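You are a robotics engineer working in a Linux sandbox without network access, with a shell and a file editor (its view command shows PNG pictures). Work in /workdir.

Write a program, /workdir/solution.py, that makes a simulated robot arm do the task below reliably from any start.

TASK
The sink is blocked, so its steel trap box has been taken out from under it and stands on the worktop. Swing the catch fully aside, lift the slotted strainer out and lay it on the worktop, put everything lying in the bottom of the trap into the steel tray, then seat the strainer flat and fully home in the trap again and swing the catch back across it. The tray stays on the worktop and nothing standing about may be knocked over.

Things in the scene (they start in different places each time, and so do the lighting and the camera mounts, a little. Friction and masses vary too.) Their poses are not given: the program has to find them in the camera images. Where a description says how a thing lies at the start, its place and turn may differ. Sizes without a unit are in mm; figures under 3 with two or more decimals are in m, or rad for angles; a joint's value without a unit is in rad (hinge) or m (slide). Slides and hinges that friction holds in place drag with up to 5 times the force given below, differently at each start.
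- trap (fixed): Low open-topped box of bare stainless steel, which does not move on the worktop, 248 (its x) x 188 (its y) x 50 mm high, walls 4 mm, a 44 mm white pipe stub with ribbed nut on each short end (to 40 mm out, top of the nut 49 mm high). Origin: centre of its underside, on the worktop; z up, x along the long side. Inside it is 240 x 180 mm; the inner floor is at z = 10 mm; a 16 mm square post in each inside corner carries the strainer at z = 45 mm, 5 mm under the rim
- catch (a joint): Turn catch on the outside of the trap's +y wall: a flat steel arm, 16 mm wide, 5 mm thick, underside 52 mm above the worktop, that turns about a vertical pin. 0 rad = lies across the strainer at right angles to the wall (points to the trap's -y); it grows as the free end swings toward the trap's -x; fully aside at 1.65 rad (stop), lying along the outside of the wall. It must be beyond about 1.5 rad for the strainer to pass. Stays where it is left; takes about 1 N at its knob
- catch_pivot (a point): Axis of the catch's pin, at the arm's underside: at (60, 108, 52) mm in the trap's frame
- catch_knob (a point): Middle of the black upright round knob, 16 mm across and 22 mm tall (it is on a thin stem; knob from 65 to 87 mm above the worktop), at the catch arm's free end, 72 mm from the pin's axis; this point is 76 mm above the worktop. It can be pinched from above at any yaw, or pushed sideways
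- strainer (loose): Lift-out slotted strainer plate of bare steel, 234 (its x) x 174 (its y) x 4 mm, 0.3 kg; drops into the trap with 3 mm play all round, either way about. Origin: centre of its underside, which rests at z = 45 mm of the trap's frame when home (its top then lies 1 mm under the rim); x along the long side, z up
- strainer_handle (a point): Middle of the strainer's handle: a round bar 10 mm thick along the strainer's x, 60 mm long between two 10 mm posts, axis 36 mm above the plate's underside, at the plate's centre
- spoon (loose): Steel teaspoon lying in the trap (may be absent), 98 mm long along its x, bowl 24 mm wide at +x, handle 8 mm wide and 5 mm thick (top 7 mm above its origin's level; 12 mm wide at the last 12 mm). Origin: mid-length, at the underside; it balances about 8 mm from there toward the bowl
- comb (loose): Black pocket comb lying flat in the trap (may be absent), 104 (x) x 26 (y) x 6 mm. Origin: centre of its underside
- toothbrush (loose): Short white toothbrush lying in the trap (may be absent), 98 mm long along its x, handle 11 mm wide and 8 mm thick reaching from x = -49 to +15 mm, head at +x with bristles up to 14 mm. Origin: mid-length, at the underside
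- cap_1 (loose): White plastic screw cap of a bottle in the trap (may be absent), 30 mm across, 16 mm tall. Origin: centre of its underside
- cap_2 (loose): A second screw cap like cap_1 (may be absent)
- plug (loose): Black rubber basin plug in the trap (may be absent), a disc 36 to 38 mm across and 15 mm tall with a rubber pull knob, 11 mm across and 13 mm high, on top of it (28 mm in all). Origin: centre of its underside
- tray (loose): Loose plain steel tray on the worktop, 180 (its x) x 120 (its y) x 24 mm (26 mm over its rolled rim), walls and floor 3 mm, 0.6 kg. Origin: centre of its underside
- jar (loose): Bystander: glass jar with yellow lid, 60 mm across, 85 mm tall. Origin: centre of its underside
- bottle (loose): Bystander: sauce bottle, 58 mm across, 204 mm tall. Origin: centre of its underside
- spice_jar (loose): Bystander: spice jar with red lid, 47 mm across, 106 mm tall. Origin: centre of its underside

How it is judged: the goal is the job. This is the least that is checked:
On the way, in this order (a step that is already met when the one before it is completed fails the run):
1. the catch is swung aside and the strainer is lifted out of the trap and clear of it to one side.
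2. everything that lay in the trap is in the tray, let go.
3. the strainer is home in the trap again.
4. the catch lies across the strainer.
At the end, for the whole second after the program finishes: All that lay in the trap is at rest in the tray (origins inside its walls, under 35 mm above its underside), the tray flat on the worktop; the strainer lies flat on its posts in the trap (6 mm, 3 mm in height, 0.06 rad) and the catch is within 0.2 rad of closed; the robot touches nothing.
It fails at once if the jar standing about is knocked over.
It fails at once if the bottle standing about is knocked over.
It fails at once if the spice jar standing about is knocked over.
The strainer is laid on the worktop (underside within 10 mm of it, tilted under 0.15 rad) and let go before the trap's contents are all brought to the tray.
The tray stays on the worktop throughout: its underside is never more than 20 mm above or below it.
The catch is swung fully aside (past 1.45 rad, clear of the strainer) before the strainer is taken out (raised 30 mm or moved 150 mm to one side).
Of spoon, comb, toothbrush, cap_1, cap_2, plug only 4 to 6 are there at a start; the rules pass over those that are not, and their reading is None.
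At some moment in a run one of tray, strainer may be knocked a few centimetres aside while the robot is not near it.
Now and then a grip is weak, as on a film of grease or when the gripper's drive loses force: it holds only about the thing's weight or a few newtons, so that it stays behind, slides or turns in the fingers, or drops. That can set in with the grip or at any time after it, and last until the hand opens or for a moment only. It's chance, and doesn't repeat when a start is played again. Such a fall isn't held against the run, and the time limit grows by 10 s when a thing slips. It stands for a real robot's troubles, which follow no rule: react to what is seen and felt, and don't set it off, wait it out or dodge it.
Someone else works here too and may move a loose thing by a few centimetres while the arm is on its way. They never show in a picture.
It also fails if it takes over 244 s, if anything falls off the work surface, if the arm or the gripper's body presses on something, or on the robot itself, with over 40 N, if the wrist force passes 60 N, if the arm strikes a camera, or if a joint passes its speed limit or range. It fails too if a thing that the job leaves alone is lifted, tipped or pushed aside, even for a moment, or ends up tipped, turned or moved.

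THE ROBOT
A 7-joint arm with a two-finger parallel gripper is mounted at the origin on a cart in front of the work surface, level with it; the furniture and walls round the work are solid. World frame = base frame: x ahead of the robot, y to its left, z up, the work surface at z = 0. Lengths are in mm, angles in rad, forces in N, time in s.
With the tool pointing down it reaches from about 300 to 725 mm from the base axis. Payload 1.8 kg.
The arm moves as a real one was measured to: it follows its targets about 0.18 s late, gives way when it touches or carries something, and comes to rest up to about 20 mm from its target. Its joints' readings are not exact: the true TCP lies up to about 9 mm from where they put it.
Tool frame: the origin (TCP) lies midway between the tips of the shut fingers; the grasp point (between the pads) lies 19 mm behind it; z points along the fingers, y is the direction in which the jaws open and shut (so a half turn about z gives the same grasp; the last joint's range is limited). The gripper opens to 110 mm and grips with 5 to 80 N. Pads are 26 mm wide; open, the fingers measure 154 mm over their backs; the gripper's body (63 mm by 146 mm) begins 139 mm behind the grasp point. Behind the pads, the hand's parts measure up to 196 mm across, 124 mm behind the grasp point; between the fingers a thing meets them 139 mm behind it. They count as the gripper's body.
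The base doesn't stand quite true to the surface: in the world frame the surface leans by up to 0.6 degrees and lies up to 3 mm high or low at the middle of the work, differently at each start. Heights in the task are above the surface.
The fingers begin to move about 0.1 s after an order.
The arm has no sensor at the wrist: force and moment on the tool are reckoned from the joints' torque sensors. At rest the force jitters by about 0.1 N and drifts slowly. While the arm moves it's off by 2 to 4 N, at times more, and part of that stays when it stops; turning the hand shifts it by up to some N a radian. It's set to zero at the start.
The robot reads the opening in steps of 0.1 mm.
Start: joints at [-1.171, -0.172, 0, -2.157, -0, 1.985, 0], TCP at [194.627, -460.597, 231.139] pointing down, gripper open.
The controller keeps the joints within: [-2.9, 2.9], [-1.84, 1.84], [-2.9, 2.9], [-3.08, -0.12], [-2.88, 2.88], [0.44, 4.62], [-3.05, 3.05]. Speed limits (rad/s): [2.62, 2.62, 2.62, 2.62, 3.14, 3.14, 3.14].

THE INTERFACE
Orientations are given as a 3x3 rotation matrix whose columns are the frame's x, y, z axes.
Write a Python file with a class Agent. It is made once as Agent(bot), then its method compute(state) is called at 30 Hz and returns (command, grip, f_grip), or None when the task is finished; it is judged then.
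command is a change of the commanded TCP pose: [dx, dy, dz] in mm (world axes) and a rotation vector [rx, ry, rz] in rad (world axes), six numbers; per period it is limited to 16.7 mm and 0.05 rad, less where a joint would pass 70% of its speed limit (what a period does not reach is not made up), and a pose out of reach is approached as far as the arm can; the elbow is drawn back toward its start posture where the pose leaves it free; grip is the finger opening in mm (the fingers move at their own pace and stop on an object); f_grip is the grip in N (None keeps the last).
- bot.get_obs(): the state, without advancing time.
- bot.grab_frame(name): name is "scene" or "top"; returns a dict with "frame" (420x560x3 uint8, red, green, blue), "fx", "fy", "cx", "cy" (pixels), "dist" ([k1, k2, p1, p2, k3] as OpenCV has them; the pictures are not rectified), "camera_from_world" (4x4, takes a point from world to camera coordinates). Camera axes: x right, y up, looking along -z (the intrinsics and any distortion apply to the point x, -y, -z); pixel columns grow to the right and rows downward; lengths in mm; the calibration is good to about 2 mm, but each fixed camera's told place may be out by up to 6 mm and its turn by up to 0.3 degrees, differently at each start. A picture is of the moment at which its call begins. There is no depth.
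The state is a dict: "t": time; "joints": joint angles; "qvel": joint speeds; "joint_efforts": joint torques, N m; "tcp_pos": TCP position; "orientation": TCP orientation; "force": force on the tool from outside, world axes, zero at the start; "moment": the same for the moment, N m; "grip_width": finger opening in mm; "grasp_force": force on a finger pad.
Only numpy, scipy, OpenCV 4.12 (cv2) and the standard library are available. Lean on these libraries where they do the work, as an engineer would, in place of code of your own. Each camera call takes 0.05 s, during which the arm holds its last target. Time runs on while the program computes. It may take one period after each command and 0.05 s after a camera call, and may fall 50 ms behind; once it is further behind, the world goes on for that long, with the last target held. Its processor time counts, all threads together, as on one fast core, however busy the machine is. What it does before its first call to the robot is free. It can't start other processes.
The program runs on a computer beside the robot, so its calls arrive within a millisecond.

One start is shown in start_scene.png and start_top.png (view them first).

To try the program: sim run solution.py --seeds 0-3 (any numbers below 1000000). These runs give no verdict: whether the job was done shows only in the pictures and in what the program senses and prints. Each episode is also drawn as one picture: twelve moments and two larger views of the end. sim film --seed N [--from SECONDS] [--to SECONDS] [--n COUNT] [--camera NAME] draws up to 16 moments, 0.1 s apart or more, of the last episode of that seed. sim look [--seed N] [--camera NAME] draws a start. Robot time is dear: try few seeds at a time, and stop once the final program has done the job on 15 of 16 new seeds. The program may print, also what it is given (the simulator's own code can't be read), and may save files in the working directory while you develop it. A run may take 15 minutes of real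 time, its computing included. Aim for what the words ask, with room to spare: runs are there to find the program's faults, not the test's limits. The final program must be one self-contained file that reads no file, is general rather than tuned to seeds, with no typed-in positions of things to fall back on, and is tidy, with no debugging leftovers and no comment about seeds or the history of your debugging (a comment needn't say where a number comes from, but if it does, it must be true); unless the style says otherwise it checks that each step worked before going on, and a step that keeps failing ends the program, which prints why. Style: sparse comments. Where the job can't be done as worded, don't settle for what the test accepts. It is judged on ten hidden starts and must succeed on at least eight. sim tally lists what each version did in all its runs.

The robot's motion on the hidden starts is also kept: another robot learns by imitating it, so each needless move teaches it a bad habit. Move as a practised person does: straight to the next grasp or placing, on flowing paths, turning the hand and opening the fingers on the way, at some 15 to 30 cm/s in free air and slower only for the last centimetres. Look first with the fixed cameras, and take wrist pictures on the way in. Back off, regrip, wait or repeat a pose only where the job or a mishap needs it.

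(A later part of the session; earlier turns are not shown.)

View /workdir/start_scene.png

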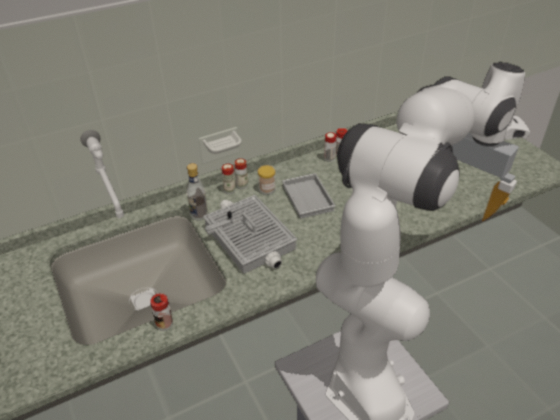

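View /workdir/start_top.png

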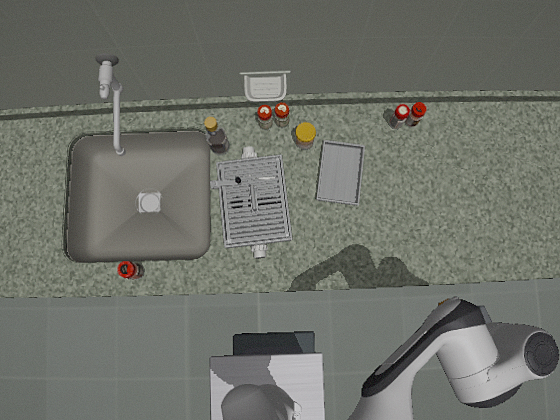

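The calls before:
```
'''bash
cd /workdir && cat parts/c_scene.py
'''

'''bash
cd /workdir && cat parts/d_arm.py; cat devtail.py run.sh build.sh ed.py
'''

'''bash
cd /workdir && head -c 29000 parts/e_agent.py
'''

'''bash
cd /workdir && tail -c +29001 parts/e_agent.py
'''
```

```text
class Scene:
    """What is known of the things on the worktop."""

    def __init__(self, top, side):
        self.points = WORKTOP.points()
        reach = np.linalg.norm(self.points, axis=-1)
        near = (reach > 400) & (reach < 735) & (self.points[..., 0] > 350) & self.visible(top, WORKTOP, 0)
        blueness = cv2.medianBlur(top.rectify(top.blueness, WORKTOP, 0), 5)
        self.worktop_tint, steel_tint = np.percentile(blueness[near], [30, 93])
        self.contrast = steel_tint - self.worktop_tint
        self.bystanders = find_bystanders(top)

        steel = self.steel(top, RIM)
        trap = self.find_box(top, steel, "trap", TRAP, RIM)
        # Only one long side carries the catch's bracket.
        bracket = rectangle(np.append(PIVOT, 0), (10, 10))
        self.trap = max([trap, trap - [0, 0, np.pi]], key=lambda way: steel[WORKTOP.polygon(to_world(way, bracket))].mean())
        self.catch = find_knob(top, self.trap)
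        if self.catch is None:
            raise Failure("the catch's knob was not found")
        self.tray = self.find_box(top, np.where(self.trap_patch(top, TRAY_RIM), -1, self.steel(top, TRAY_RIM)), "tray", TRAY, TRAY_RIM)
        self.free = self.bare_worktop(top) | self.patch(top, box(self.tray, np.add(TRAY, 24), 0, TRAY_RIM), 0)

        self.strainer, self.parked, self.fallen = self.trap.copy(), False, False
        self.tray_sure = self.strainer_sure = True
        self.items, self.floor_checked = [], False
        self.in_tray = []  # in the tray's frame
        self.misses = []  # where the fingers have shut on nothing
        self.round_end = np.sign(to_local(self.tray, self.trap[:2])[0]) or 1
        self.strays_possible = False
        self.dropped = None  # the last thing to fall near the strainer
        self.floor_grid = Grid(self.trap, np.add(TRAP, 2), 1.5)
        knob = top.project(at_height(knob_place(self.trap, self.catch), KNOB_TOP))
        self.levels = Levels(sample(top.image, knob[None]).max(),
                             np.percentile(top.rectify(top.image, Grid(self.trap, PLATE, 2), RIM), 75, axis=(0, 1)),
                             np.percentile(cv2.GaussianBlur(top.image, (3, 3), 0), 99.9, axis=(0, 1)))

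        # The scene camera is moved so that it agrees with the top camera about the trap.
        solid = box(self.trap, TRAP, 0, RIM, LIP)[None]
        across = side.across(solid[0].mean(0))
        shift, _, share = fit_outline(side, side.blueness, lambda s: solid + s @ across, [0, 0], [15, 15],
                                      0.4 * self.contrast, (9, 5, 2, 1.5), side.hidden)
        if share < 0.15:
            raise Failure("the scene camera does not show the trap")
        self.side_shift, self.first_side_view = shift @ across, side

    @staticmethod
    def visible(view, grid, z):
        return view.rectify(view.hidden, grid, z, outside=1) == 0

    @staticmethod
    def patch(view, corners, z, grid=WORKTOP):
        """The cells of a grid at level z that a convex solid covers in the picture."""
        return grid.polygon(view.cast(corners, z))

    def trap_patch(self, view, z):
        stubs = box(self.trap, (TRAP[0] + 88, 52), 0, RIM)
        return self.patch(view, box(self.trap, np.add(TRAP, 12), 0, RIM), z) | self.patch(view, stubs, z)

    def steel(self, view, z):
        """On WORKTOP: 1 for steel, -1 for anything else, 0 where the arm is in the way."""
        level = (view.rectify(view.blueness, WORKTOP, z, outside=-9) - self.worktop_tint) / self.contrast
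        level = cv2.morphologyEx(level, cv2.MORPH_CLOSE, np.ones((3, 3)))
        return np.clip((level - 0.58) * 5, -1, 1) * self.visible(view, WORKTOP, z)

    def bare_worktop(self, view):
        """On WORKTOP: where the speckled green surface shows."""
        image = view.rectify(view.image, WORKTOP, 0) + 3
        tint = cv2.blur(np.log(image[..., ::2] / image[..., 1:2]), (3, 3))
        shade = cv2.GaussianBlur(np.log(image[..., 1]), (0, 0), 0.8)
        speckle = cv2.blur(np.minimum(np.abs(shade - cv2.blur(shade, (7, 7))), 0.03), (9, 9))
        alike = np.abs(tint[..., 1] - self.worktop_tint) < 0.3 * self.contrast
        alike &= np.abs(tint[..., 0] - np.median(tint[alike, 0])) < 0.04
        bare = alike & (speckle > 0.6 * np.median(speckle[alike])) & self.visible(view, WORKTOP, 0)
        return cv2.medianBlur(bare.astype(np.uint8), 5) > 0

    def fit_box(self, view, pose, size, bottom, top):
        feature, lip = view.blueness, LIP
        if size == PLATE:
            feature, lip = cv2.morphologyEx(feature, cv2.MORPH_CLOSE, np.ones((5, 5))), 0
        return fit_outline(view, feature, lambda p: box(p, size, bottom, top, lip)[None], pose, [8, 8, 0.08],
                           0.35 * self.contrast, (4, 2, 1.5), view.hidden)

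    def find_box(self, view, evidence, name, size, top):
        pose, held = best_rectangle(evidence, size)
        pose, _, share = self.fit_box(view, pose, size, 0, top)
        if held < 0.6 or share < 0.35:
            raise Failure(f"the {name} was not found")
        return pose

    def slots(self, view):
        """On WORKTOP: the strainer, told from other steel by the worktop showing through it."""
        stripes = view.rectify(cv2.morphologyEx(view.blueness, cv2.MORPH_BLACKHAT, np.ones((5, 5))), WORKTOP, PLATE_THICK)
        striped = (cv2.blur(stripes, (7, 7)) > 0.22 * self.contrast) & self.visible(view, WORKTOP, PLATE_THICK)
        striped = cv2.morphologyEx(striped.astype(np.uint8), cv2.MORPH_CLOSE, np.ones((5, 5)))
        return cv2.dilate(cv2.erode(striped, ball(5)), ball(9)) > 0

    def refind(self, view, pose, size, top, elsewhere):
        """Where a steel thing lies now, whether it has moved, and whether enough shows to be sure."""
        evidence = self.steel(view, top) * self.free
        evidence[self.trap_patch(view, top) | (elsewhere & (evidence > 0))] = 0
        there = evidence[WORKTOP.polygon(rectangle(pose, size))]
        gone = np.mean(there < -0.95) > 0.04
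        rough, held = best_rectangle(evidence, size, pose, 250 if gone else 50)
        moved = gone or held - there.mean() > 0.06
        fitted, error, share = self.fit_box(view, rough if moved else pose, size, 0, top)
        sure = (share > 0.3 and error[:2].max() < 1.2 and error[2] < 0.012) or held > 0.9
        if not (sure or moved):
            return pose, False, False
        return fitted, bool(np.abs(rectangle(fitted, size) - rectangle(pose, size)).max() > 7), sure

    def track(self, view):
        """Follows the tray and the parked strainer, which may get knocked; returns which have moved."""
        strainer_moved, strainer = False, self.slots(view)
        if self.parked:
            self.strainer, strainer_moved, sure = self.refind(view, self.strainer, PLATE, PLATE_THICK, ~strainer)
            self.strainer_sure = sure or (self.strainer_sure and not strainer_moved)
            if strainer_moved: print('strainer moved', self.strainer, sure)
        strainer |= self.patch(view, self.strainer_solid(), TRAY_RIM)
        self.tray, tray_moved, sure = self.refind(view, self.tray, TRAY, TRAY_RIM, strainer)
        self.tray_sure = sure or (self.tray_sure and not tray_moved)
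        self.strays_possible |= tray_moved and bool(self.in_tray)
        if tray_moved: print('tray moved', self.tray, sure)
        return ["tray"] * tray_moved + ["strainer"] * strainer_moved

    def strainer_solid(self):
        return box(self.strainer, np.add(PLATE, 12), 0, PLATE_THICK) if self.parked else box(self.trap, TRAP, 0, RIM)

    def find_fallen_strainer(self, view, near):
        level = RIM if rectangle_gap(to_local(self.trap, near[:2]), TRAP) < 0 else TRAY_RIM
        evidence = self.steel(view, level)
        evidence[self.trap_patch(view, level) | self.patch(view, box(self.tray, np.add(TRAY, 10), 0, TRAY_RIM), level)] = 0
        self.strainer, self.fallen = best_rectangle(evidence, PLATE, near, 200)[0], True
        if np.linalg.norm(self.strainer[:2] - self.trap[:2]) < 9:
            self.strainer = self.trap.copy()
        self.parked = self.gap_round_strainer(self.strainer) > 2
        self.strainer_sure = False
        self.track(view)

    def lean(self, pose):
        """How far the handle is carried sideways if the strainer leans on the trap's rim."""
        local = to_local(self.trap, pose[:2])
        away = turn(self.trap[2]) @ (local - np.clip(local, -np.divide(TRAP, 2) + 6, np.divide(TRAP, 2) - 6))
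        beyond = np.linalg.norm(away) + 1e-6
        half = np.abs(away @ turn(pose[2])) @ PLATE / 2 / beyond
        return BAR_HEIGHT * RIM / (beyond + half) * away / beyond if beyond < half else np.zeros(2)

    def gap_round_strainer(self, pose):
        rims = np.vstack([walls(self.trap, TRAP, RIM), walls(self.tray, TRAY, TRAY_RIM), self.stubs()])
        return (rectangle_gap(to_local(pose, rims[:, :2]), PLATE) - rims[:, 2]).min()

    def stubs(self):
        return np.array([[*to_world(self.trap, [side * (TRAP[0] / 2 + 20), 0]), 23, RIM] for side in (-1, 1)])

    def fixtures(self):
        """The trap, its catch and the tray, as upright cylinders."""
        posts = np.column_stack([to_world(self.trap, POSTS), np.tile([11, SEAT], (4, 1))])
        knob = [*knob_place(self.trap, self.catch), KNOB / 2, KNOB_TOP]
        return np.vstack([walls(self.trap, TRAP, RIM), posts, self.stubs(), knob, walls(self.tray, TRAY, TRAY_RIM)])

    def handle(self):
        bar = to_world(self.strainer, [[x, 0] for x in range(-36, 37, 12)])
        return np.column_stack([bar, np.tile([BAR / 2, BAR_HEIGHT + BAR / 2], (len(bar), 1))])

    def parking_place(self):
        """A pose for the strainer: clear of everything, on the worktop, in reach and close by."""
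        _, labels, stats, _ = cv2.connectedComponentsWithStats(self.free.astype(np.uint8))
        surface = WORKTOP.polygon(self.points[labels == 1 + stats[1:, cv2.CC_STAT_AREA].argmax()])
        near_edge = cv2.erode(surface.astype(np.uint8), np.ones((7, 7))) == 0
        room = distance(self.free | near_edge) * WORKTOP.cell
        room = np.minimum(room, rectangle_gap(to_local(self.tray, self.points), np.add(TRAY, 4 * LIP)))
        for x, y, radius, _ in self.bystanders:
            room = np.minimum(room, np.hypot(self.points[..., 0] - x, self.points[..., 1] - y) - radius - 15)
        inside = (distance(surface) - distance(~surface) - 1) * WORKTOP.cell
        worth = np.dstack([np.interp(room, [0, 12, 25, 60], [-300, -50, -12, 0]),
                           np.interp(inside, [-60, -25, 0, 30], [-300, -45, -12, 0])]).astype(np.float32)
        best = -200, None
        for change in np.linspace(-np.pi / 2, np.pi / 2, 17):
            yaw = self.trap[2] + change
            grid = Grid(np.append(self.trap[:2], yaw), (1400, 1400), 6)
            turned = cv2.warpAffine(worth, grid.warp(WORKTOP), grid.shape, flags=cv2.WARP_INVERSE_MAP, borderValue=(-300, -300))
            score = cv2.erode(turned, np.ones((PLATE[1] // 6 + 2, PLATE[0] // 6 + 2))).sum(-1)
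            cells = np.argwhere(score > best[0])
            places = grid.world(cells[:, ::-1])
            score = (score[tuple(cells.T)] - 6 * abs(change) - 0.03 * np.linalg.norm(places - self.trap[:2], axis=1)
                     + np.interp(np.linalg.norm(places, axis=1), [350, 420, 700, 740, 770, 785], [-300, 0, 0, -10, -28, -300]))
            if len(score) and score.max() > best[0]:
                best = score.max(), np.append(places[score.argmax()], yaw)
        if best[1] is None:
            raise Failure("there is no room on the worktop for the strainer")
        return best[1]

    def survey(self, view):
        """Brings the list of things still to be fetched up to date, as far as the view allows."""
        grid, level = self.floor_grid, FLOOR + 8
        floor = self.patch(view, at_height(rectangle(self.trap, np.subtract(TRAP_INSIDE, 4)), FLOOR), level, grid)
        floor &= self.patch(view, at_height(rectangle(self.trap, np.subtract(TRAP_INSIDE, 6)), RIM), level, grid)
        for post in to_world(self.trap, POSTS):
            floor &= ~self.patch(view, box(np.append(post, self.trap[2]), (20, 20), FLOOR, SEAT), level, grid)
        area = floor & self.visible(view, grid, level)
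        self.floor_checked |= area.sum() > 0.985 * floor.sum()
        found = []
        if self.tray_sure and self.strainer_sure:
            found += self.find_strays(view) if self.strays_possible else []
            found += self.find_on_strainer(view) if self.dropped else []
        if area.sum() > 0.15 * floor.sum():
            found += find_items(view, grid, area, FLOOR, self.levels)

        def in_view(item):
            corners = rectangle(item.pose, (item.length + 8, item.width + 8))
            rim = np.vstack([np.linspace(a, b, 6) for a, b in zip(corners, np.roll(corners, 1, 0))])
            return not sample(view.hidden, view.project(at_height(rim, item.floor + 8))[None]).any()

        def same(a, b):
            return a.kind == b.kind == "spoon" or rectangle_gap(to_local(b.pose, a.pose[:2]), (b.length, b.width)) < 8

        # What stays in the picture though the fingers keep passing through it is a reflection.
        found = [item for item in found if sum(np.linalg.norm(item.pose[:2] - miss) < 12 for miss in self.misses) < 3]
        for item in found:
            item.whole &= in_view(item)
        # Things can fade in a shadow, so one is struck off only when it is seen again, there or elsewhere.
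        fresh = [new for new in found if new.whole and not any(same(new, old) for old in self.items)]
        kept = [old for old in self.items if old.whole and not any(new.whole and same(new, old) for new in found)
                and not (in_view(old) and any(new.long == old.long for new in fresh)
                         and not any(same(new, old) for new in found))]
        self.items = kept + [new for new in found if not any(same(new, old) for old in kept)]

    def find_in_tray(self, view, kind):
        """Notes a thing of that kind in the tray beyond those put there; returns whether there is one."""
        grid = Grid(self.tray, TRAY, 1.5)
        area = self.patch(view, at_height(rectangle(self.tray, np.subtract(TRAY, 12)), TRAY_RIM), TRAY_FLOOR + 8, grid)
        area &= self.patch(view, at_height(rectangle(self.tray, np.subtract(TRAY, 8)), TRAY_FLOOR), TRAY_FLOOR + 8, grid)
        area &= self.visible(view, grid, TRAY_FLOOR + 8)
        if area.mean() < 0.4:
            return False
        known = [item for item in self.in_tray if item.kind == kind]
        found = [replace(item, pose=np.append(to_local(self.tray, item.pose[:2]), item.pose[2] - self.tray[2]))
                 for item in find_items(view, grid, area, TRAY_FLOOR, self.levels) if item.kind == kind]
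        if len(found) > len(known):
            self.in_tray = [item for item in self.in_tray if item.kind != kind] + found
        return len(found) > len(known)

    def find_strays(self, view):
        """Things that have fallen on the worktop round the trap and the tray."""
        grid = Grid(np.append((self.trap[:2] + self.tray[:2]) / 2, 0), (600, 800), 2)
        by_trap = rectangle_gap(to_local(self.trap, self.points), TRAP) < 35
        by_trap[self.patch(view, box(self.trap, (TRAP[0] + 100, 64), 0, RIM), 8)] = False
        area = cv2.erode(self.free.astype(np.uint8), np.ones((3, 3))) | by_trap
        area = cv2.warpAffine(area, grid.warp(WORKTOP), grid.shape[::-1], flags=cv2.WARP_INVERSE_MAP) > 0
        area &= self.visible(view, grid, 8) & ~self.patch(view, self.strainer_solid(), 8, grid)
        area &= ~self.patch(view, box(self.tray, np.add(TRAY, 14), 0, TRAY_RIM), 8, grid)
        area &= ~self.patch(view, box(self.trap, np.add(TRAP, 12), 0, RIM), 8, grid)
        catch = np.array([*to_world(self.trap, PIVOT - [CATCH_ARM / 2, 0]), self.trap[2]])
        area &= ~self.patch(view, box(catch, (CATCH_ARM + 36, 44), RIM - 10, KNOB_TOP), 8, grid)
        bright = cv2.morphologyEx(view.rectify(view.image.max(-1), grid, 8), cv2.MORPH_OPEN, ball(2))
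        level = (view.rectify(view.blueness, grid, 8) - self.worktop_tint) / self.contrast
        black = (cv2.blur(bright, (3, 3)) < 1.25 * self.levels.black + 8) & (cv2.blur(level, (5, 5)) > 0.27)
        black = cv2.morphologyEx(black.astype(np.uint8), cv2.MORPH_CLOSE, ball(3))
        pale = (cv2.blur(level, (3, 3)) > 0.33) & (cv2.dilate(black, ball(3)) == 0)
        return [make_item(view, kinds, pose, length, width, 0)
                for mask, disc, kinds in ((black > 0, 37, BLACK), (pale, 30, WHITE))
                for pose, length, width in split_shapes(mask & area, grid, disc)
                if 24 < length < 115 and (7 if length > 48 else 14) < width < 42]

    def find_on_strainer(self, view):
        """Things that have fallen on the parked strainer show by hiding the worktop in its slots."""
        grid, level = Grid(self.strainer, PLATE, 1.5), PLATE_THICK + 8
        area = self.patch(view, at_height(rectangle(self.strainer, np.subtract(PLATE, 24)), PLATE_THICK), level, grid)
        area &= ~self.patch(view, box(self.strainer, (100, 34), 0, BAR_HEIGHT + BAR), level, grid)
        area &= self.visible(view, grid, level)
        covered = cv2.morphologyEx(view.rectify(view.blueness, grid, level), cv2.MORPH_TOPHAT, np.ones((61, 1)))
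        covered = ((cv2.blur(covered, (1, 3)) > 0.36 * self.contrast) & area).astype(np.uint8)
        covered = cv2.morphologyEx(cv2.morphologyEx(covered, cv2.MORPH_OPEN, np.ones((5, 1))), cv2.MORPH_CLOSE, ball(5))
        DBG.append(('cov', covered))
        shapes = [shape for shape in split_shapes(covered, grid, np.inf) if (shape[1] > 48) == self.dropped.long and shape[2] > 7]
        return [replace(self.dropped, pose=pose, floor=PLATE_THICK) for pose, _, _ in shapes[:1]]
```

```text
UP = np.array([0, 0, 1, 0])
SPEED, LIFT_SPEED, CREEP, TURN_SPEED = 280, 220, 28, 1.2


class Stroke:
    """One smooth move. The hand follows the sum of overlapping strokes, which rounds the corners."""

    def __init__(self, delta, cruise, ramp, start=0.0, curve=None):
        self.delta, self.cruise, self.ramp, self.start = np.asarray(delta, float), max(cruise, 0.05), ramp, start
        self.curve = curve

    @property
    def end(self):
        return self.start + self.cruise + self.ramp

    def progress(self, t):
        def run(t):
            rising = np.clip(t, 0, self.ramp)
            return (rising - np.sin(np.pi * rising / self.ramp) * self.ramp / np.pi) / 2 + np.maximum(t - self.ramp, 0)
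        return (run(t - self.start) - run(t - self.start - self.cruise)) / self.cruise

    def at(self, t):
        return self.curve(self.progress(t)) if self.curve else self.progress(t)[:, None] * self.delta

    def time_to(self, length):
        """How long after its start the stroke has covered that many mm."""
        t = np.linspace(self.start, self.end, 40)
        return np.interp(length, self.progress(t) * np.linalg.norm(self.delta[:3]), t) - self.start


def straight(delta, speed, start=0.0):
    length = np.linalg.norm(delta[:3])
    least = np.sqrt(length / 800)
    return Stroke(delta, max(length / speed, abs(delta[3]) / TURN_SPEED, least), np.clip(least, 0.25, 0.5), start)


def arch(start, goal, height, leave, arrive, speed=SPEED):
    """Up, across and down; the hand goes sideways only above the levels `leave` and `arrive`."""
    height = max(height, goal[2])
    up = straight(UP * max(height - start[2], 0), LIFT_SPEED)
    across = straight((goal - start) * (1 - UP), speed)
    down = straight(UP * (goal[2] - max(height, start[2])), LIFT_SPEED)
    if leave > start[2]:
        across.start = max(up.time_to(leave - start[2]) - across.time_to(2), 0)
    arrived = across.end - across.time_to(1.5)
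    down.start = max(arrived - down.time_to(max(height, start[2]) - arrive), up.end - up.ramp / 2)
    return [up, across, down]


def trace(start, strokes):
    t = np.arange(0, max(stroke.end for stroke in strokes) + 0.06, 0.06)
    return start + sum(stroke.at(t) for stroke in strokes)


class Arm:
    """Makes the lagging, springy arm follow the planned strokes: feedforward plus PID feedback."""

    # The arm's response, fitted to recorded moves; in mm, rad, N and s.
    DELAY = 0.113
    HAND_STIFFNESS, HAND_DAMPING = np.repeat([0.4, 21e3], 3), np.repeat([0.031, 2.65e3], 3)
    JOINT_STIFFNESS = np.array([60, 49, 65, 37, 51, 38, 12]) * 1e3
    JOINT_DAMPING = np.array([11.5, 9.6, 8.9, 7.8, 4.1, 3.2, 1.2]) * 1e3
    JOINT_FRICTION = np.array([0.57, 1.38, 0.55, 1.2, 1.1, 0.83, 0.6]) * 1e3
    # What remains, in the directions outward, sideways and up: lead per acceleration and per speed.
    LEAD_PER_ACCELERATION = np.array([[11, 0, 1.3], [-1.6, 10.2, 0], [-3, 0, 12.8]]) * 1e-3
    LEAD_PER_SPEED = np.array([-11, -8, -4]) * 1e-3

    STEP = 0.05
    KP, KI, KD = np.repeat([0.3, 0.1], 3), 2.2, np.repeat([0.1, 0], 3)
    MOST_BIAS = np.repeat([25, 0.08], 3)

    def __init__(self, state):
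        self.state = state
        self.base = np.append(state["tcp_pos"], np.arctan2(*state["orientation"][1::-1, 0]))
        self.offset = np.zeros(4)  # the arm's readings minus the world
        self.strokes = []
        self.tilts, self.tilting = np.zeros((2, 2)), None  # from and to, in step with that stroke
        self.bias = np.zeros(6)
        self.firm = np.eye(3)  # the directions in which errors are corrected; in the others the hand yields
        self.sent = self.base[:3].copy(), Rotation.from_matrix(state["orientation"])
        self.sent_at = state["t"]

    @property
    def t(self):
        return self.state["t"]

    @property
    def soon(self):
        return self.t + self.DELAY + self.STEP

    @property
    def end(self):
        return max([stroke.end for stroke in self.strokes], default=self.t)

    @property
    def goal(self):
        return self.base + sum(stroke.delta for stroke in self.strokes) - self.offset

    @property
    def pose(self):
        x, y, _ = self.state["orientation"][:, 1]
        yaw = nearest_turn(np.arctan2(x, -y), self.planned([self.t])[0, 3])
        return np.append(self.state["tcp_pos"], yaw) - self.offset

    def planned(self, times):
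        return sum((stroke.at(np.array(times)) for stroke in self.strokes), np.tile(self.base, (len(times), 1)))

    def tilt(self, t):
        share = self.tilting.progress(t) if self.tilting else 0
        return self.tilts[0] + share * (self.tilts[1] - self.tilts[0])

    def tilt_to(self, tilt, stroke):
        self.tilts, self.tilting = np.array([self.tilt(self.soon), tilt]), stroke

    def follow(self, *strokes):
        for stroke in strokes:
            stroke.start += self.soon
        self.strokes += strokes

    def nudge(self, change, duration=0.35):
        self.follow(Stroke(change, duration / 2, duration / 2))

    def halt(self, everywhere=False):
        """Drops the plan where the hand has come up against something, below it or anywhere."""
        self.base, self.strokes = self.planned([self.t])[0], []
        self.tilt_to(self.tilt(self.soon), None)
        axes = slice(0 if everywhere else 2, 3)
        self.base[axes] = self.state["tcp_pos"][axes]

    def brake(self):
        """Drops the plan in mid-air, coming to rest gently."""
        before, after = self.planned([self.soon - 0.02, self.soon])
        run_out = Stroke((after - before) / 0.02, 1, 0.3, self.soon - 1)
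        self.base, self.strokes = after - run_out.at(np.array([self.soon]))[0], [run_out]
        self.tilt_to(self.tilt(self.soon), None)

    def recalibrate(self, offset):
        change = np.append(offset, 0) - self.offset
        self.offset = self.offset + change
        self.nudge(change)

    def command(self):
        for stroke in [stroke for stroke in self.strokes if stroke.end < self.t]:
            self.base = self.base + stroke.delta
            self.strokes.remove(stroke)
        ahead = self.t + self.DELAY
        was, now, before, middle, after = np.insert(self.planned(
            [self.t - 0.01, self.t, ahead - self.STEP, ahead, ahead + self.STEP]), 3, [[0], [0]], axis=1)
        velocity, acceleration = (after - before) / (2 * self.STEP), (after - 2 * middle + before) / self.STEP ** 2
        frames = link_frames(self.state["joints"])
        tip, flange = jacobian(frames, self.state["tcp_pos"]), jacobian(frames, (frames[6] @ [0, 0, 128, 1])[:3])

        askew = hand_rotation(now[5], self.tilt(self.t)) * Rotation.from_matrix(self.state["orientation"].T)
        error = np.append(self.firm @ (now[:3] - self.state["tcp_pos"]), askew.as_rotvec())
        error = np.clip(error, -self.MOST_BIAS / 2, self.MOST_BIAS / 2)
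        bias = self.bias + self.KI * error * min(self.t - self.sent_at, 0.07)
        self.bias = np.clip(bias, -self.MOST_BIAS, self.MOST_BIAS)
        if np.linalg.norm(self.state["force"]) < 15:
            # So large an error with nothing in the way means that the robot has cut commands short.
            lost = self.bias - bias
            self.sent = self.sent[0] + lost[:3], Rotation.from_rotvec(lost[3:]) * self.sent[1]
        push = self.bias + self.KP * error + self.KD * ((now - was) / 0.01 - tip @ self.state["qvel"])

        stiffness = flange.T * self.HAND_STIFFNESS @ flange + np.diag(self.JOINT_STIFFNESS)
        damping = flange.T * self.HAND_DAMPING @ flange + np.diag(self.JOINT_DAMPING)
        inverse = np.linalg.pinv(tip)
        drag = damping @ inverse @ velocity + self.JOINT_FRICTION * np.tanh(inverse @ (velocity + 6 * error) / 0.04)
        push += tip @ np.linalg.solve(stiffness, drag)
        axes = Rotation.from_euler("z", np.arctan2(now[1], now[0])).as_matrix()
        push[:3] += axes @ (self.LEAD_PER_ACCELERATION @ (acceleration[:3] @ axes) + self.LEAD_PER_SPEED * (velocity[:3] @ axes))

        move = middle[:3] + push[:3] - self.sent[0]
        spin = (Rotation.from_rotvec(push[3:]) * hand_rotation(middle[5], self.tilt(ahead)) * self.sent[1].inv()).as_rotvec()
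        move /= max(1, np.linalg.norm(move) / 16.5)
        spin /= max(1, np.linalg.norm(spin) / 0.049)
        self.sent, self.sent_at = (self.sent[0] + move, Rotation.from_rotvec(spin) * self.sent[1]), self.t
        return np.append(move, spin)




import pickle as _p, os as _o, time as _t, traceback as _tb
np.set_printoptions(precision=2, suppress=True, linewidth=200)
EXTRA=False
INJECT={}
class _Bot:
    def __init__(s, bot): s.bot=bot; s.pics=[]
    def get_obs(s): return s.bot.get_obs()
    def grab_frame(s, n):
        o=s.bot.get_obs(); d=s.bot.grab_frame(n); s.pics.append((n,d,o))
        import sys as _s
        if EXTRA and n=='top' and _s._getframe(2).f_code.co_name in('empty_trap','fetch_next'):
            o=s.bot.get_obs(); s.pics.append(('scene',s.bot.grab_frame('scene'),o))
        return d
_A=Agent
class Agent(_A):
    def __init__(s, bot):
        s._log=[]; s._n=0; s._was=False; s._done=set(); s._until=0; _A.__init__(s,_Bot(bot))
    def compute(s, st):
        t=_t.process_time()
        try: r=_A.compute(s,st)
        except Exception:
            print(_tb.format_exc()); r=None
        a=s.arm
        if r is not None:
            if s.holding is not None and not s._was: s._n+=1; s._p0=a.pose.copy()
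            s._was=s.holding is not None
            if s._was and s._n in INJECT and s._n not in s._done and np.linalg.norm((a.pose-s._p0)[:3])>INJECT[s._n]:
                s._done.add(s._n); s._until=a.t+0.25; s._w=s.width+14; print('INJECT',s._n,a.t,a.pose)
            if a.t<s._until: r=r[0],s._w,r[2]
        s._log.append(dict(a.state,ref=a.planned([a.t])[0],bias=a.bias.copy(),offset=a.offset.copy(),op=s.opening,cpu=_t.process_time()-t,where=_where(s.job)))
        if r is None:
            _o.makedirs('logs',exist_ok=True)
            key='%d'%(abs(s.bot.pics[0][1]['camera_from_world'][:3,3].sum())*100)
            _p.dump((s._log,s.bot.pics),open('logs/%s.pkl'%key,'wb')); print('log',key)
        return r
def _where(g):
    o=[]
    while g is not None and g.gi_frame is not None:
        o.append(g.gi_code.co_name); g=g.gi_yieldfrom
    return '/'.join(o[1:])
sh build.sh; [ -n "$2" ] && sed -i "s/^INJECT={}/INJECT=$2/" dev.py; sim run dev.py --seeds $1 | sed 's/array//g;s/, dtype=float32//g;s/np.float64//g;s/np.float32//g;s/  */ /g;s/(\[/[/g;s/\])/]/g;s/, True,//g' | cut -c1-300
cat parts/*.py > solution.py; cat solution.py devtail.py > dev.py
def sub(f,a,b):
    f={'a':'parts/a_geometry.py','b':'parts/b_vision.py','c':'parts/c_scene.py','d':'parts/d_arm.py','e':'parts/e_agent.py','i':'parts/b_witems.py'}.get(f,f)
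    s=open(f).read(); assert s.count(a)==1,(s.count(a),a); open(f,'w').write(s.replace(a,b))
```

```text
LEVEL = np.diag([1.0, 1.0, 0.0])
KNOB_OPENING, BAR_OPENING = 44, 46
KNOB_FORCE, BAR_FORCE, ITEM_FORCE = 8, 50, 20
PLATE_TOP = SEAT + PLATE_THICK
USUAL_STRETCH = 1.008 - 0.011j
CARRY = RIM + 55  # high enough for a strainer that slides down the pads to pass
EMPTY = 1.2  # the fingers give a little, so a thing reads some millimetres thinner than it is


class Agent:
    def __init__(self, bot):
        self.bot = bot
        self.arm = Arm(bot.get_obs())
        self.scene = None
        self.opening, self.grip_force = 110, ITEM_FORCE
        self.holding = None  # the finger opening under which the thing held counts as lost
        self.taken_at = None  # the hand's pose and opening when it took the thing, until it has moved off
        self.offset_information = np.diag(1 / np.array([10.0, 10.0, 3.0]) ** 2)
        self.offset_evidence = self.offset_information @ [0, 0, 0]
        self.sighted = self.touched = False
        # Away from the trap the arm's and the camera's measures drift apart; the parked strainer shows how.
        self.stretch, self.slope, self.laid_at = USUAL_STRETCH, np.zeros(2), None
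        self.job = self.do_job()

    def compute(self, state):
        self.arm.state = state
        try:
            next(self.job)
        except StopIteration:
            return None
        except Failure as failure:
            print("Stopped:", failure)
            return None
        return self.arm.command(), self.opening, self.grip_force

    # The job

    def do_job(self):
        self.scene = Scene(self.look("top"), self.look("scene"))
        self.park = self.scene.parking_place()
        yield from self.persist("open the catch", self.open_catch)
        yield from self.persist("lay the strainer on the worktop", self.take_strainer_out)
        while True:
            yield from self.empty_trap()
            if (yield from self.persist("seat the strainer", self.put_strainer_back)):
                break
        yield from self.persist("close the catch", self.close_catch)

    def persist(self, purpose, step, tries=6):
        for _ in range(tries):
            try:
                return (yield from step())
            except Retry as trouble:
                reason = trouble
                print(f"{self.arm.t:.1f} s, while trying to {purpose}: {trouble}")
                self.holding = None
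        raise Failure(f"could not {purpose}: {reason}")

    # The catch

    def open_catch(self):
        if (yield from self.swing_catch(CATCH_ASIDE + 0.04)) < 1.55:
            yield from self.find_catch()
            raise Mishap("the catch stopped short")

    def close_catch(self):
        yield from self.swing_catch(-0.05)
        yield from self.find_catch()
        if abs(self.scene.catch) > 0.14:
            raise Mishap(f"the catch stands at {self.scene.catch:.2f} rad")

    def find_catch(self):
        """Lifts the hand off the knob and sees where it stands."""
        self.opening = KNOB_OPENING
        yield from self.rise(KNOB_TOP + 55)
        angle = find_knob(self.look("scene"), self.scene.trap)
        if angle is None:
            yield from self.stand_aside(self.scene.trap)
            angle = find_knob(self.look("top"), self.scene.trap)
        if angle is None:
            raise Failure("the catch's knob cannot be seen")
        self.scene.catch = angle

    def swing_catch(self, angle):
        """Pinches the knob and leads it round; returns the angle to which the hand took it.

        The hand turns with the catch, or else the knob would roll off the pads.
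        """
        scene, arm = self.scene, self.arm
        begin = scene.catch

        def curve(share):
            angles = begin + share * (angle - begin)
            return np.column_stack([knob_place(scene.trap, angles) - knob, 0 * share, begin - angles])

        def room(start):
            return clearance(start + curve(np.linspace(0, 1, 12)), KNOB_OPENING, scene.bystanders).min(initial=18)

        knob = knob_place(scene.trap, begin)
        aside = reachable_yaw(scene.trap[2], 0, knob)
        yaws = aside + np.pi / 2 - begin + np.array([-0.15, -0.5, 0.3, -0.9, -1.3])
        start = max((np.append(knob, [KNOB_MIDDLE - 12, yaw]) for yaw in yaws), key=room)
        self.opening = KNOB_OPENING
        if self.sighted:
            down = self.travel(start, 112, 98, KNOB_TOP + 8)[2]
        else:
            above = KNOB_TOP + 18 - start[2]
            across = self.travel(start + UP * above, 0, 0, KNOB_TOP + 40)[1]
            yield from self.until(across.end - 0.3)
            if not self.sight_fingers(1.5):
                self.travel(start + [0, 0, above + 25, -1.3], 0, 0, 0)
                yield from self.until(arm.end)
                if not self.sight_fingers(1.5):
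                    raise Failure("the fingers do not show in the scene camera")
                raise Retry("the fingers had to be turned to the camera")
            down = straight(-UP * above, LIFT_SPEED, max(arm.end - 0.25 - arm.soon, 0))
            arm.follow(down)
        try:
            if (yield from self.lower(down)):
                raise Mishap("the fingers came down on the catch")
            if not KNOB - 4.5 < (yield from self.close(KNOB_FORCE)) < KNOB + 3:
                raise Mishap("the knob was missed")
            swing = Stroke(curve(np.ones(1))[0], abs(angle - begin) / TURN_SPEED, 0.4, curve=curve)
            arm.follow(swing)
            self.holding = KNOB / 2
            while arm.t < swing.end:
                lever = np.append(arm.pose[:2] - to_world(scene.trap, PIVOT), 0)
                arm.firm = np.eye(3) - 0.8 * np.outer(lever, lever) / (lever @ lever)
                yield from self.tick()
        except Mishap:
            yield from self.release(KNOB_OPENING)
            yield from self.find_catch()
            raise
        scene.catch = np.arctan2(*(PIVOT - to_local(scene.trap, arm.pose[:2])))
        print('knob', self.width, to_local(scene.trap, arm.pose[:2]), scene.catch, arm.offset)
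        yield from self.release(KNOB_OPENING)
        return scene.catch

    # The strainer

    def grip_strainer(self):
        """Feels for the plate with the fingertips and grips the handle just above it.

        Returns the middle of the plate's underside relative to the hand, whether the plate is level,
        and a picture taken while the fingers shut.
        """
        scene, arm = self.scene, self.arm
        pose = scene.strainer.copy()
        level = scene.parked or not scene.fallen
        highest, lowest = (PLATE_THICK + 8, -8) if scene.parked else (PLATE_TOP + 9, PLATE_TOP - 12)
        if not level:
            highest, lowest = PLATE_TOP + 20, -4
            pose[:2] += scene.lean(pose)
        centre = self.aimed([*pose[:2], highest, reachable_yaw(pose[2], reachable_yaw(scene.trap[2], 0, scene.trap), pose)])
        roll, pitch = np.tan(tilt_to_reach(centre))
        aim = np.array([*to_world(centre, [-26 * pitch, 26 * roll]), centre[2] + 30 * np.hypot(roll, pitch), centre[3]])
        opening = BAR_OPENING if level else BAR_OPENING + 10
        leave = min(arm.goal[2] + 34, 98)
        up, across, down = self.travel(aim, max(highest + 48, leave + 10), leave, highest + 38, opening=opening)
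        yield from self.until(up.start + up.time_to(25))
        self.opening = opening
        if not self.touched:
            yield from self.until(across.end - 0.1)
            self.sight_fingers(0.8)
        elif scene.parked:
            if (yield from self.moves_meanwhile("strainer", across, down)):
                raise Retry("the strainer has been moved")
        if not (yield from self.lower(down, highest - lowest)):
            raise Mishap("the strainer was not under the fingers")
        if arm.pose[2] > aim[2] + 8:
            raise Mishap("the fingers came down on the strainer's handle")
        print('touch', arm.pose, aim)
        if not self.touched:
            self.learn_offset(np.eye(3)[2:], [arm.state["tcp_pos"][2] - PLATE_TOP], 0.3)
            self.touched = True
        plate = self.fingertip_level - PLATE_THICK
        arm.nudge(UP * (arm.pose[2] + 1.5 - arm.goal[2]), 0.3)
        yield from self.until(arm.end - 0.2)
        self.opening = 0
        view = self.look("top")
        if not EMPTY < (yield from self.close(BAR_FORCE)) < BAR + 4:
            raise Mishap("the strainer's handle was missed")
        self.holding, self.taken_at = EMPTY, (arm.pose, opening)
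        below = plate - arm.pose[2]
        held = np.array([to_local(arm.pose, centre[:2])[0], -np.tan(arm.tilts[1, 0]) * (BAR_HEIGHT + below), below])
        print('bar', self.width, held, arm.offset, arm.tilts[1])
        return held, level, view

    def hand_for(self, plate, underside, held):
        """The hand's pose that brings the strainer to a pose and height."""
        yaw = reachable_yaw(plate[2], self.arm.goal[3], plate)
        return np.array([*(plate[:2] - turn(yaw) @ held[:2]), underside - held[2], yaw])

    def lose_strainer(self):
        """Lets go after a mishap and finds out how the strainer lies."""
        scene, arm = self.scene, self.arm
        near = scene.strainer if self.holding is None else arm.pose[[0, 1, 3]]
        stayed = self.holding is not None and np.linalg.norm(near[:2] - scene.strainer[:2]) < 6
        yield from self.release(BAR_OPENING)
        if not stayed:
            yield from self.stand_aside(near)
            view = self.look("top")
            scene.find_fallen_strainer(view, near)
            print('fallen', near, scene.strainer, scene.parked)

    def take_strainer_out(self):
        scene, arm = self.scene, self.arm
        if scene.parked:
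            yield from self.stand_aside(scene.trap)
            return
        try:
            held, level, view = yield from self.grip_strainer()
            if "tray" in scene.track(view):
                self.park = scene.parking_place()
            yield from self.lay_strainer(held, level)
        except Mishap:
            yield from self.lose_strainer()
            raise

    def lay_strainer(self, held, level):
        scene, arm = self.scene, self.arm
        hang = 0 if level else 45
        while True:
            if scene.gap_round_strainer(self.park) < 12:
                self.park = scene.parking_place()
            doubt = 7 + 0.016 * np.linalg.norm(self.park[:2] - scene.trap[:2])
            goal = self.hand_for(self.park, doubt + hang, held)
            _, _, down = self.travel(goal, CARRY + hang, RIM + 25 + hang, TRAY_RIM + 25 + hang, load=PLATE, speed=250)
            yield from self.until(down.start - 0.25)
            if "tray" not in scene.track(self.look("top")) or scene.gap_round_strainer(self.park) > 12:
                break
            arm.brake()
            yield from self.until(arm.end)
        if not level:
            yield from self.until(down.start)
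            self.grip_force = 10
        yield from self.lower(down, 2 * doubt + hang, press=2.5 if level else 11)
        underside = arm.pose[2] + held[2]
        print('laid', underside)
        arm.halt(everywhere=True)
        scene.strainer = np.append(to_world(arm.pose, held[:2]), arm.pose[3])
        yield from self.release(BAR_OPENING, wait=False)
        if underside > doubt or not level:
            underside = yield from self.feel_for_plate()
            print('felt plate', underside)
            if underside > doubt:
                raise Mishap("the strainer does not lie flat")
        else:
            self.laid_at = scene.strainer.copy()
        away = scene.strainer[:2] - scene.trap[:2]
        self.slope = underside * away / (away @ away + 100 ** 2)
        scene.parked, scene.strainer_sure = True, False

    def feel_for_plate(self):
        """Lowers the open fingers onto the strainer; returns the height of its underside."""
        yield from self.feel_down(45)
        return self.fingertip_level - PLATE_THICK

    def put_strainer_back(self):
        """Returns False if, at the last look, something is still to be fetched."""
        scene, arm = self.scene, self.arm
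        if not scene.parked:
            yield from self.take_strainer_out()
        if not scene.strainer_sure:
            yield from self.search(scene.strainer)
        try:
            held, _, view = yield from self.grip_strainer()
            scene.survey(view)
            if any(item.whole for item in scene.items):
                yield from self.release(BAR_OPENING)
                return False
            yield from self.seat_strainer(held)
        except Mishap:
            yield from self.lose_strainer()
            raise
        return True

    def seat_strainer(self, held):
        scene, arm = self.scene, self.arm
        goal = self.hand_for(scene.trap, RIM + 7, held)
        down = self.travel(goal, CARRY, TRAY_RIM + 25, RIM + 30, load=PLATE, speed=250)[2]
        yield from self.lower(down, 22, press=5.5)
        scene.strainer, scene.parked = scene.trap.copy(), False

        def proud():
            return arm.pose[2] + held[2] - SEAT

        print('seat', proud(), to_local(scene.trap, arm.pose[:2]))
        if 1.4 < proud() < 9:
            yield from self.feel_for_seat(proud)
        if proud() > 3:
            yield from self.lay_strainer(held, level=False)
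            raise Retry("the strainer had shifted in the fingers")
        sure = -2.5 < proud() < 1.4
        yield from self.release(BAR_OPENING)
        if not sure and abs((yield from self.feel_for_plate()) - SEAT) > 1.6:
            raise Mishap("the strainer is not home")

    def feel_for_seat(self, proud):
        """Slides the strainer in a widening circle, pressing lightly, until it drops in."""
        arm = self.arm
        first, bias = proud(), arm.bias

        def curve(share):
            radius, angle = 9 * np.sqrt(np.clip(share, 0, 1)), 15 * np.sqrt(np.clip(share, 0, 1))
            return np.column_stack([radius * np.cos(angle), radius * np.sin(angle), 0 * share, 0 * share])

        spiral = Stroke(curve(np.ones(1))[0], 3.2, 0.4, curve=curve)
        arm.nudge(UP * -8, 0.3)
        arm.follow(spiral)
        arm.firm = 0.4 * LEVEL
        while arm.t < spiral.end and proud() > 1.2:
            yield from self.tick()
        arm.halt(everywhere=True)
        arm.bias = bias
        print('felt', first, proud(), to_local(self.scene.trap, arm.pose[:2]))

    # The trap's contents

    def empty_trap(self):
        scene = self.scene
        scene.survey(self.look("top"))
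        for _ in range(8):
            if not (yield from self.persist("bring a thing to the tray", self.fetch_next, tries=8)):
                return
        raise Failure("things keep turning up outside the tray")

    def fetch_next(self):
        """Brings one thing to the tray; returns False if none is left."""
        scene, arm = self.scene, self.arm
        print('items', arm.t, [(i.kind, round(i.length), round(i.width), bool(i.whole), to_local(scene.trap, i.pose[:2]).round()) for i in scene.items], [(d[0], np.round(d[1:], 2)) for d in DBG[-4:] if str(d[0]) in ('cap', 'spoon')], scene.floor_checked, round(scene.levels.dazzle, 2)); DBG.clear()
        if not any(item.whole for item in scene.items) and (scene.items or not scene.floor_checked):
            yield from self.search(scene.items[0].pose if scene.items else scene.trap)
        grasps = [plan_grasp(scene, item, arm.goal) for item in [i for i in scene.items if i.whole] or scene.items]
        if not grasps:
            return False
        grasp = max(grasps, key=lambda g: min(g.room, 5) + 2 * (g.item.kind == "plug") - abs(g.pose[3] - arm.goal[3]))
        item = grasp.item
        print('grasp', item.kind, grasp.pose, grasp.opening, round(grasp.room, 1))
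        try:
            yield from self.pick(grasp)
            yield from self.place(grasp)
        except Mishap:
            scene.items.remove(item)
            yield from self.find_again(grasp)
            raise
        scene.items.remove(item)
        scene.survey(self.look("top"))
        return True

    def find_again(self, grasp):
        """Lets go after a mishap and looks for the thing, from both sides if need be."""
        scene, item = self.scene, grasp.item
        carried, place, count = self.holding is not None, self.arm.pose, len(scene.items)
        yield from self.release(grasp.opening)
        scene.strays_possible |= carried
        if carried and rectangle_gap(to_local(scene.strainer, place[:2]), PLATE) < 50:
            scene.dropped = item
        scene.floor_checked = False
        for spot in (place, scene.tray, scene.trap):
            view = yield from self.search(spot)
            if not carried or len(scene.items) > count or scene.find_in_tray(view, item.kind):
                return
        if rectangle_gap(to_local(scene.tray, place[:2]), TRAY) > 30:
            raise Failure(f"the {item.kind} fell and cannot be seen")

    def search(self, place):
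        yield from self.stand_aside(place)
        view = self.look("top")
        self.watch_worktop(view)
        self.scene.survey(view)
        return view

    def pick(self, grasp):
        arm, item = self.arm, grasp.item
        creep, press = (6, 6) if item.long else (3, 0)
        if grasp.room < 0:
            creep = RIM + 5 - grasp.pose[2]
        goal = self.aimed(grasp.pose + UP * creep)
        lowest = goal[2] - creep
        up, _, down = self.travel(goal, RIM + 25, max(arm.goal[2], 0) + 42 if arm.goal[2] < 20 else RIM + 12, RIM + 10, opening=grasp.opening)
        yield from self.until(up.start + up.time_to(28))
        self.opening = grasp.opening
        yield from self.lower(down, creep + press)
        print('  down', arm.pose - goal + UP * creep)
        if lowest + 3.2 < arm.pose[2] < lowest + 18:
            arm.nudge(UP * 4, 0.2)
            yield from self.until(arm.end - 0.1)
            self.opening += 10
            yield from self.feel_down(arm.goal[2] - lowest + press)
            print('  down again', arm.pose[2] - lowest)
        if arm.pose[2] > lowest + 3.2:
            raise Mishap(f"the fingers came down on something by the {item.kind}")
        self.opening, self.grip_force = 0, ITEM_FORCE
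        view = self.look("top")
        width = yield from self.close(ITEM_FORCE)
        print('  width', width, arm.state['grasp_force'])
        if width < EMPTY:
            self.scene.misses.append(item.pose[:2])
            raise Mishap(f"the fingers found no {item.kind}")
        self.holding, self.taken_at = EMPTY, (arm.pose, grasp.opening)
        self.watch_worktop(view)

    def place(self, grasp):
        scene, arm, item = self.scene, self.arm, grasp.item
        opening, load, blocked = self.width + 12, (item.length, item.width), []
        for _ in range(5):
            if not scene.tray_sure:
                yield from self.find_tray(load)
            lying, hand = plan_placing(scene, grasp, opening, blocked)
            goal = self.aimed([*to_world(scene.tray, hand[:2]), hand[2] + 6, hand[3] + scene.tray[2]])
            _, across, down = self.travel(goal, RIM + 25, RIM + 12, TRAY_RIM + 12, load=load)
            if (yield from self.moves_meanwhile("tray", across, down)):
                blocked.clear()
                continue
            yield from self.lower(down, 6)
            short = self.fingertip_level - goal[2] + 6
            print('  placed', hand, short)
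            if short < 15 + 45 * np.linalg.norm(arm.tilts[1]):
                scene.in_tray.append(lying)
                yield from self.release(opening, wait=False)
                return
            blocked.append(lying)
            scene.tray_sure = False
        raise Failure(f"the {item.kind} would not go into the tray")

    def find_tray(self, load):
        for _ in range(3):
            yield from self.stand_aside(self.scene.tray, load)
            self.scene.track(self.look("top"))
            if self.scene.tray_sure:
                return
        raise Failure("the tray is no longer to be seen on the worktop")

    # Seeing

    def look(self, camera):
        state = self.bot.get_obs()
        view = View(self.bot.grab_frame(camera), state)
        if camera == "scene" and self.scene:
            view.eye = view.eye - self.scene.side_shift
        self.arm.state = self.bot.get_obs()
        return view

    def moves_meanwhile(self, name, across, down):
        """Looks at a thing on the way to it, twice if the way is long, and stops if it has moved."""
        early, late = across.start + 0.25, down.start - 0.3
        for time in (early, late) if late > early + 0.3 else (early,):
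            yield from self.until(time)
            if name in self.scene.track(self.look("top")):
                self.arm.brake()
                return True
        return False

    def watch_worktop(self, view):
        scene = self.scene
        scene.track(view)
        if scene.strainer_sure and self.laid_at is not None:
            by_arm, by_camera = (complex(*(pose[:2] - scene.trap[:2])) for pose in (self.laid_at, scene.strainer))
            print('stretch', self.laid_at, scene.strainer)
            if abs(by_arm - by_camera) < 5 + 0.02 * abs(by_camera):
                self.stretch = by_arm / by_camera
            self.laid_at = None

    def aimed(self, pose):
        """The pose to ask of the arm so that it comes to a place seen by the top camera."""
        away = np.subtract(pose[:2], self.scene.trap[:2])
        place = complex(*away) * self.stretch
        return np.array([*(self.scene.trap[:2] + [place.real, place.imag]), pose[2] + self.slope @ away, pose[3]])

    def learn_offset(self, directions, values, spread):
        self.offset_information += directions.T @ directions / spread ** 2
        self.offset_evidence += directions.T @ values / spread ** 2
        self.arm.recalibrate(np.linalg.solve(self.offset_information, self.offset_evidence))

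    def sight_fingers(self, spread):
        seen = finger_shift(self.look("scene"), self.scene.first_side_view)
        self.arm.state = self.bot.get_obs()
        if seen:
            self.learn_offset(seen[0], -seen[1], spread)
            self.sighted = True
        return bool(seen)

    # Moving

    @property
    def width(self):
        return self.arm.state["grip_width"]

    @property
    def fingertip_level(self):
        roll, pitch = np.abs(np.sin(self.arm.tilts[1]))
        return self.arm.pose[2] - (roll * self.width + pitch * PAD) / 2

    def tick(self):
        """Lets one period pass, minding the load and the way."""
        arm = self.arm
        yield
        if self.holding is not None and self.width < self.holding:
            arm.brake()
            raise Mishap("it slipped out of the fingers")
        if self.taken_at and np.linalg.norm(arm.pose[:2] - self.taken_at[0][:2]) > 10:
            self.taken_at = None
        if self.taken_at and arm.state["grasp_force"] < 0.55 * self.grip_force:
            yield from self.put_back(*self.taken_at)
            raise Retry("the grip was weak")
        if np.linalg.norm(arm.planned([arm.t])[0, :3] - arm.state["tcp_pos"]) > 24:
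            arm.halt(everywhere=True)
            raise Mishap("the hand was held up")

    def put_back(self, pose, opening):
        arm = self.arm
        self.holding = self.taken_at = None
        arm.brake()
        down = straight(pose - arm.goal, 120)
        arm.follow(down)
        yield from self.lower(down)
        yield from self.release(opening)
        yield from self.until(arm.t + 0.15)

    def until(self, time):
        while self.arm.t < time:
            yield from self.tick()

    def travel(self, goal, height, leave, arrive, load=None, opening=None, speed=SPEED):
        """Sets off on the lowest arch that passes everything; returns its three strokes."""
        arm, scene = self.arm, self.scene
        start, goal = arm.goal, np.array(goal, float)
        opening = opening or (self.width if load else self.opening)
        if np.abs(goal - start)[[0, 1, 3]] @ [1, 1, 60] < 12:
            height = leave = arrive = goal[2] = min(start[2], goal[2])
        obstacles = np.vstack([scene.bystanders, scene.fixtures()])
        wanted = np.where(np.arange(len(obstacles)) < len(scene.bystanders), 22, 9)
        wanted = np.minimum(wanted, clearance([start, goal], opening, obstacles, load).min(0) - 2)
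        best = -np.inf, None
        for rise, steep in [(0, 0), (0, 12), (20, 0), (20, 25), (40, 0), (40, 45), (65, 30), (65, 70), (100, 100), (150, 150)]:
            strokes = arch(start, goal, height + rise, leave + steep, arrive + steep, speed)
            spare = (clearance(trace(start, strokes), opening, obstacles, load) - wanted).min()
            if spare > best[0] + 1:
                best = spare, strokes
            if spare >= 0:
                break
        arm.state = self.bot.get_obs()
        arm.firm = np.eye(3)
        arm.follow(*best[1])
        if load != PLATE:
            arm.tilt_to(tilt_to_reach(goal), best[1][1])
        return best[1]

    def rise(self, height):
        arm = self.arm
        arm.firm = np.eye(3)
        arm.follow(straight(UP * max(height - arm.goal[2], 0), LIFT_SPEED))
        yield from self.until(arm.end)

    def stand_aside(self, place, load=None):
        """Moves the arm out of the top camera's view of a place."""
        arm = self.arm
        bearing = np.arctan2(place[1], place[0])
        bearing += 0.6 if place[1] < min(self.scene.trap[1] - 170, -230) else -0.68
        spot = 540 * np.array([np.cos(bearing), np.sin(bearing)])
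        yaw = np.clip(arm.goal[3], bearing - 2.5, bearing + 2.5)
        height = max(arm.goal[2], 125)
        self.travel([*spot, height, yaw], height, min(arm.goal[2] + 60, 110), 0, load)
        yield from self.until(arm.end - 0.15)

    def lower(self, down, further=0, press=2.5):
        """Sees a descent through and carries it on slowly; returns whether something stopped it."""
        arm = self.arm
        if further:
            arm.follow(Stroke(-UP * further, further / CREEP, 0.25, max(down.end - 0.3 - arm.soon, 0)))
        yield from self.until(down.start + 0.15)
        forces, heights = [], []
        while arm.t < arm.end - 0.1:
            forces.append(arm.state["force"][2])
            heights.append(arm.state["tcp_pos"][2])
            behind = heights[-1] - arm.planned([arm.t])[0, 2]
            pressed = forces[-1] - np.percentile(forces, 40)
            stalled = len(heights) > 3 and heights[-4] - heights[-1] < 0.45 and behind > 1.2
            if pressed > press + (0 if stalled else 5.5):
                arm.halt()
                arm.firm = LEVEL
                return True
            yield from self.tick()
        return False

    def feel_down(self, depth):
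        """Gives the fingers time to open, then lowers them slowly until they touch."""
        pause = Stroke(np.zeros(4), 0.05, 0.35)
        self.arm.follow(pause)
        yield from self.lower(pause, depth)

    def close(self, force):
        """Shuts the fingers, the hand yielding to what they meet; returns the width they stop at."""
        arm = self.arm
        self.opening, self.grip_force = 0, force
        arm.firm = np.zeros((3, 3))
        began, widths = arm.t, [self.width]
        while arm.t < began + 1.2:
            yield
            widths.append(self.width)
            if widths[0] - self.width > 3 and np.ptp(widths[-3:]) < 0.5:
                break
        return self.width

    def release(self, opening, wait=True):
        self.opening, self.holding, self.taken_at = opening, None, None
        yield
        if wait:
            yield from self.until(self.arm.t + 0.07)
```

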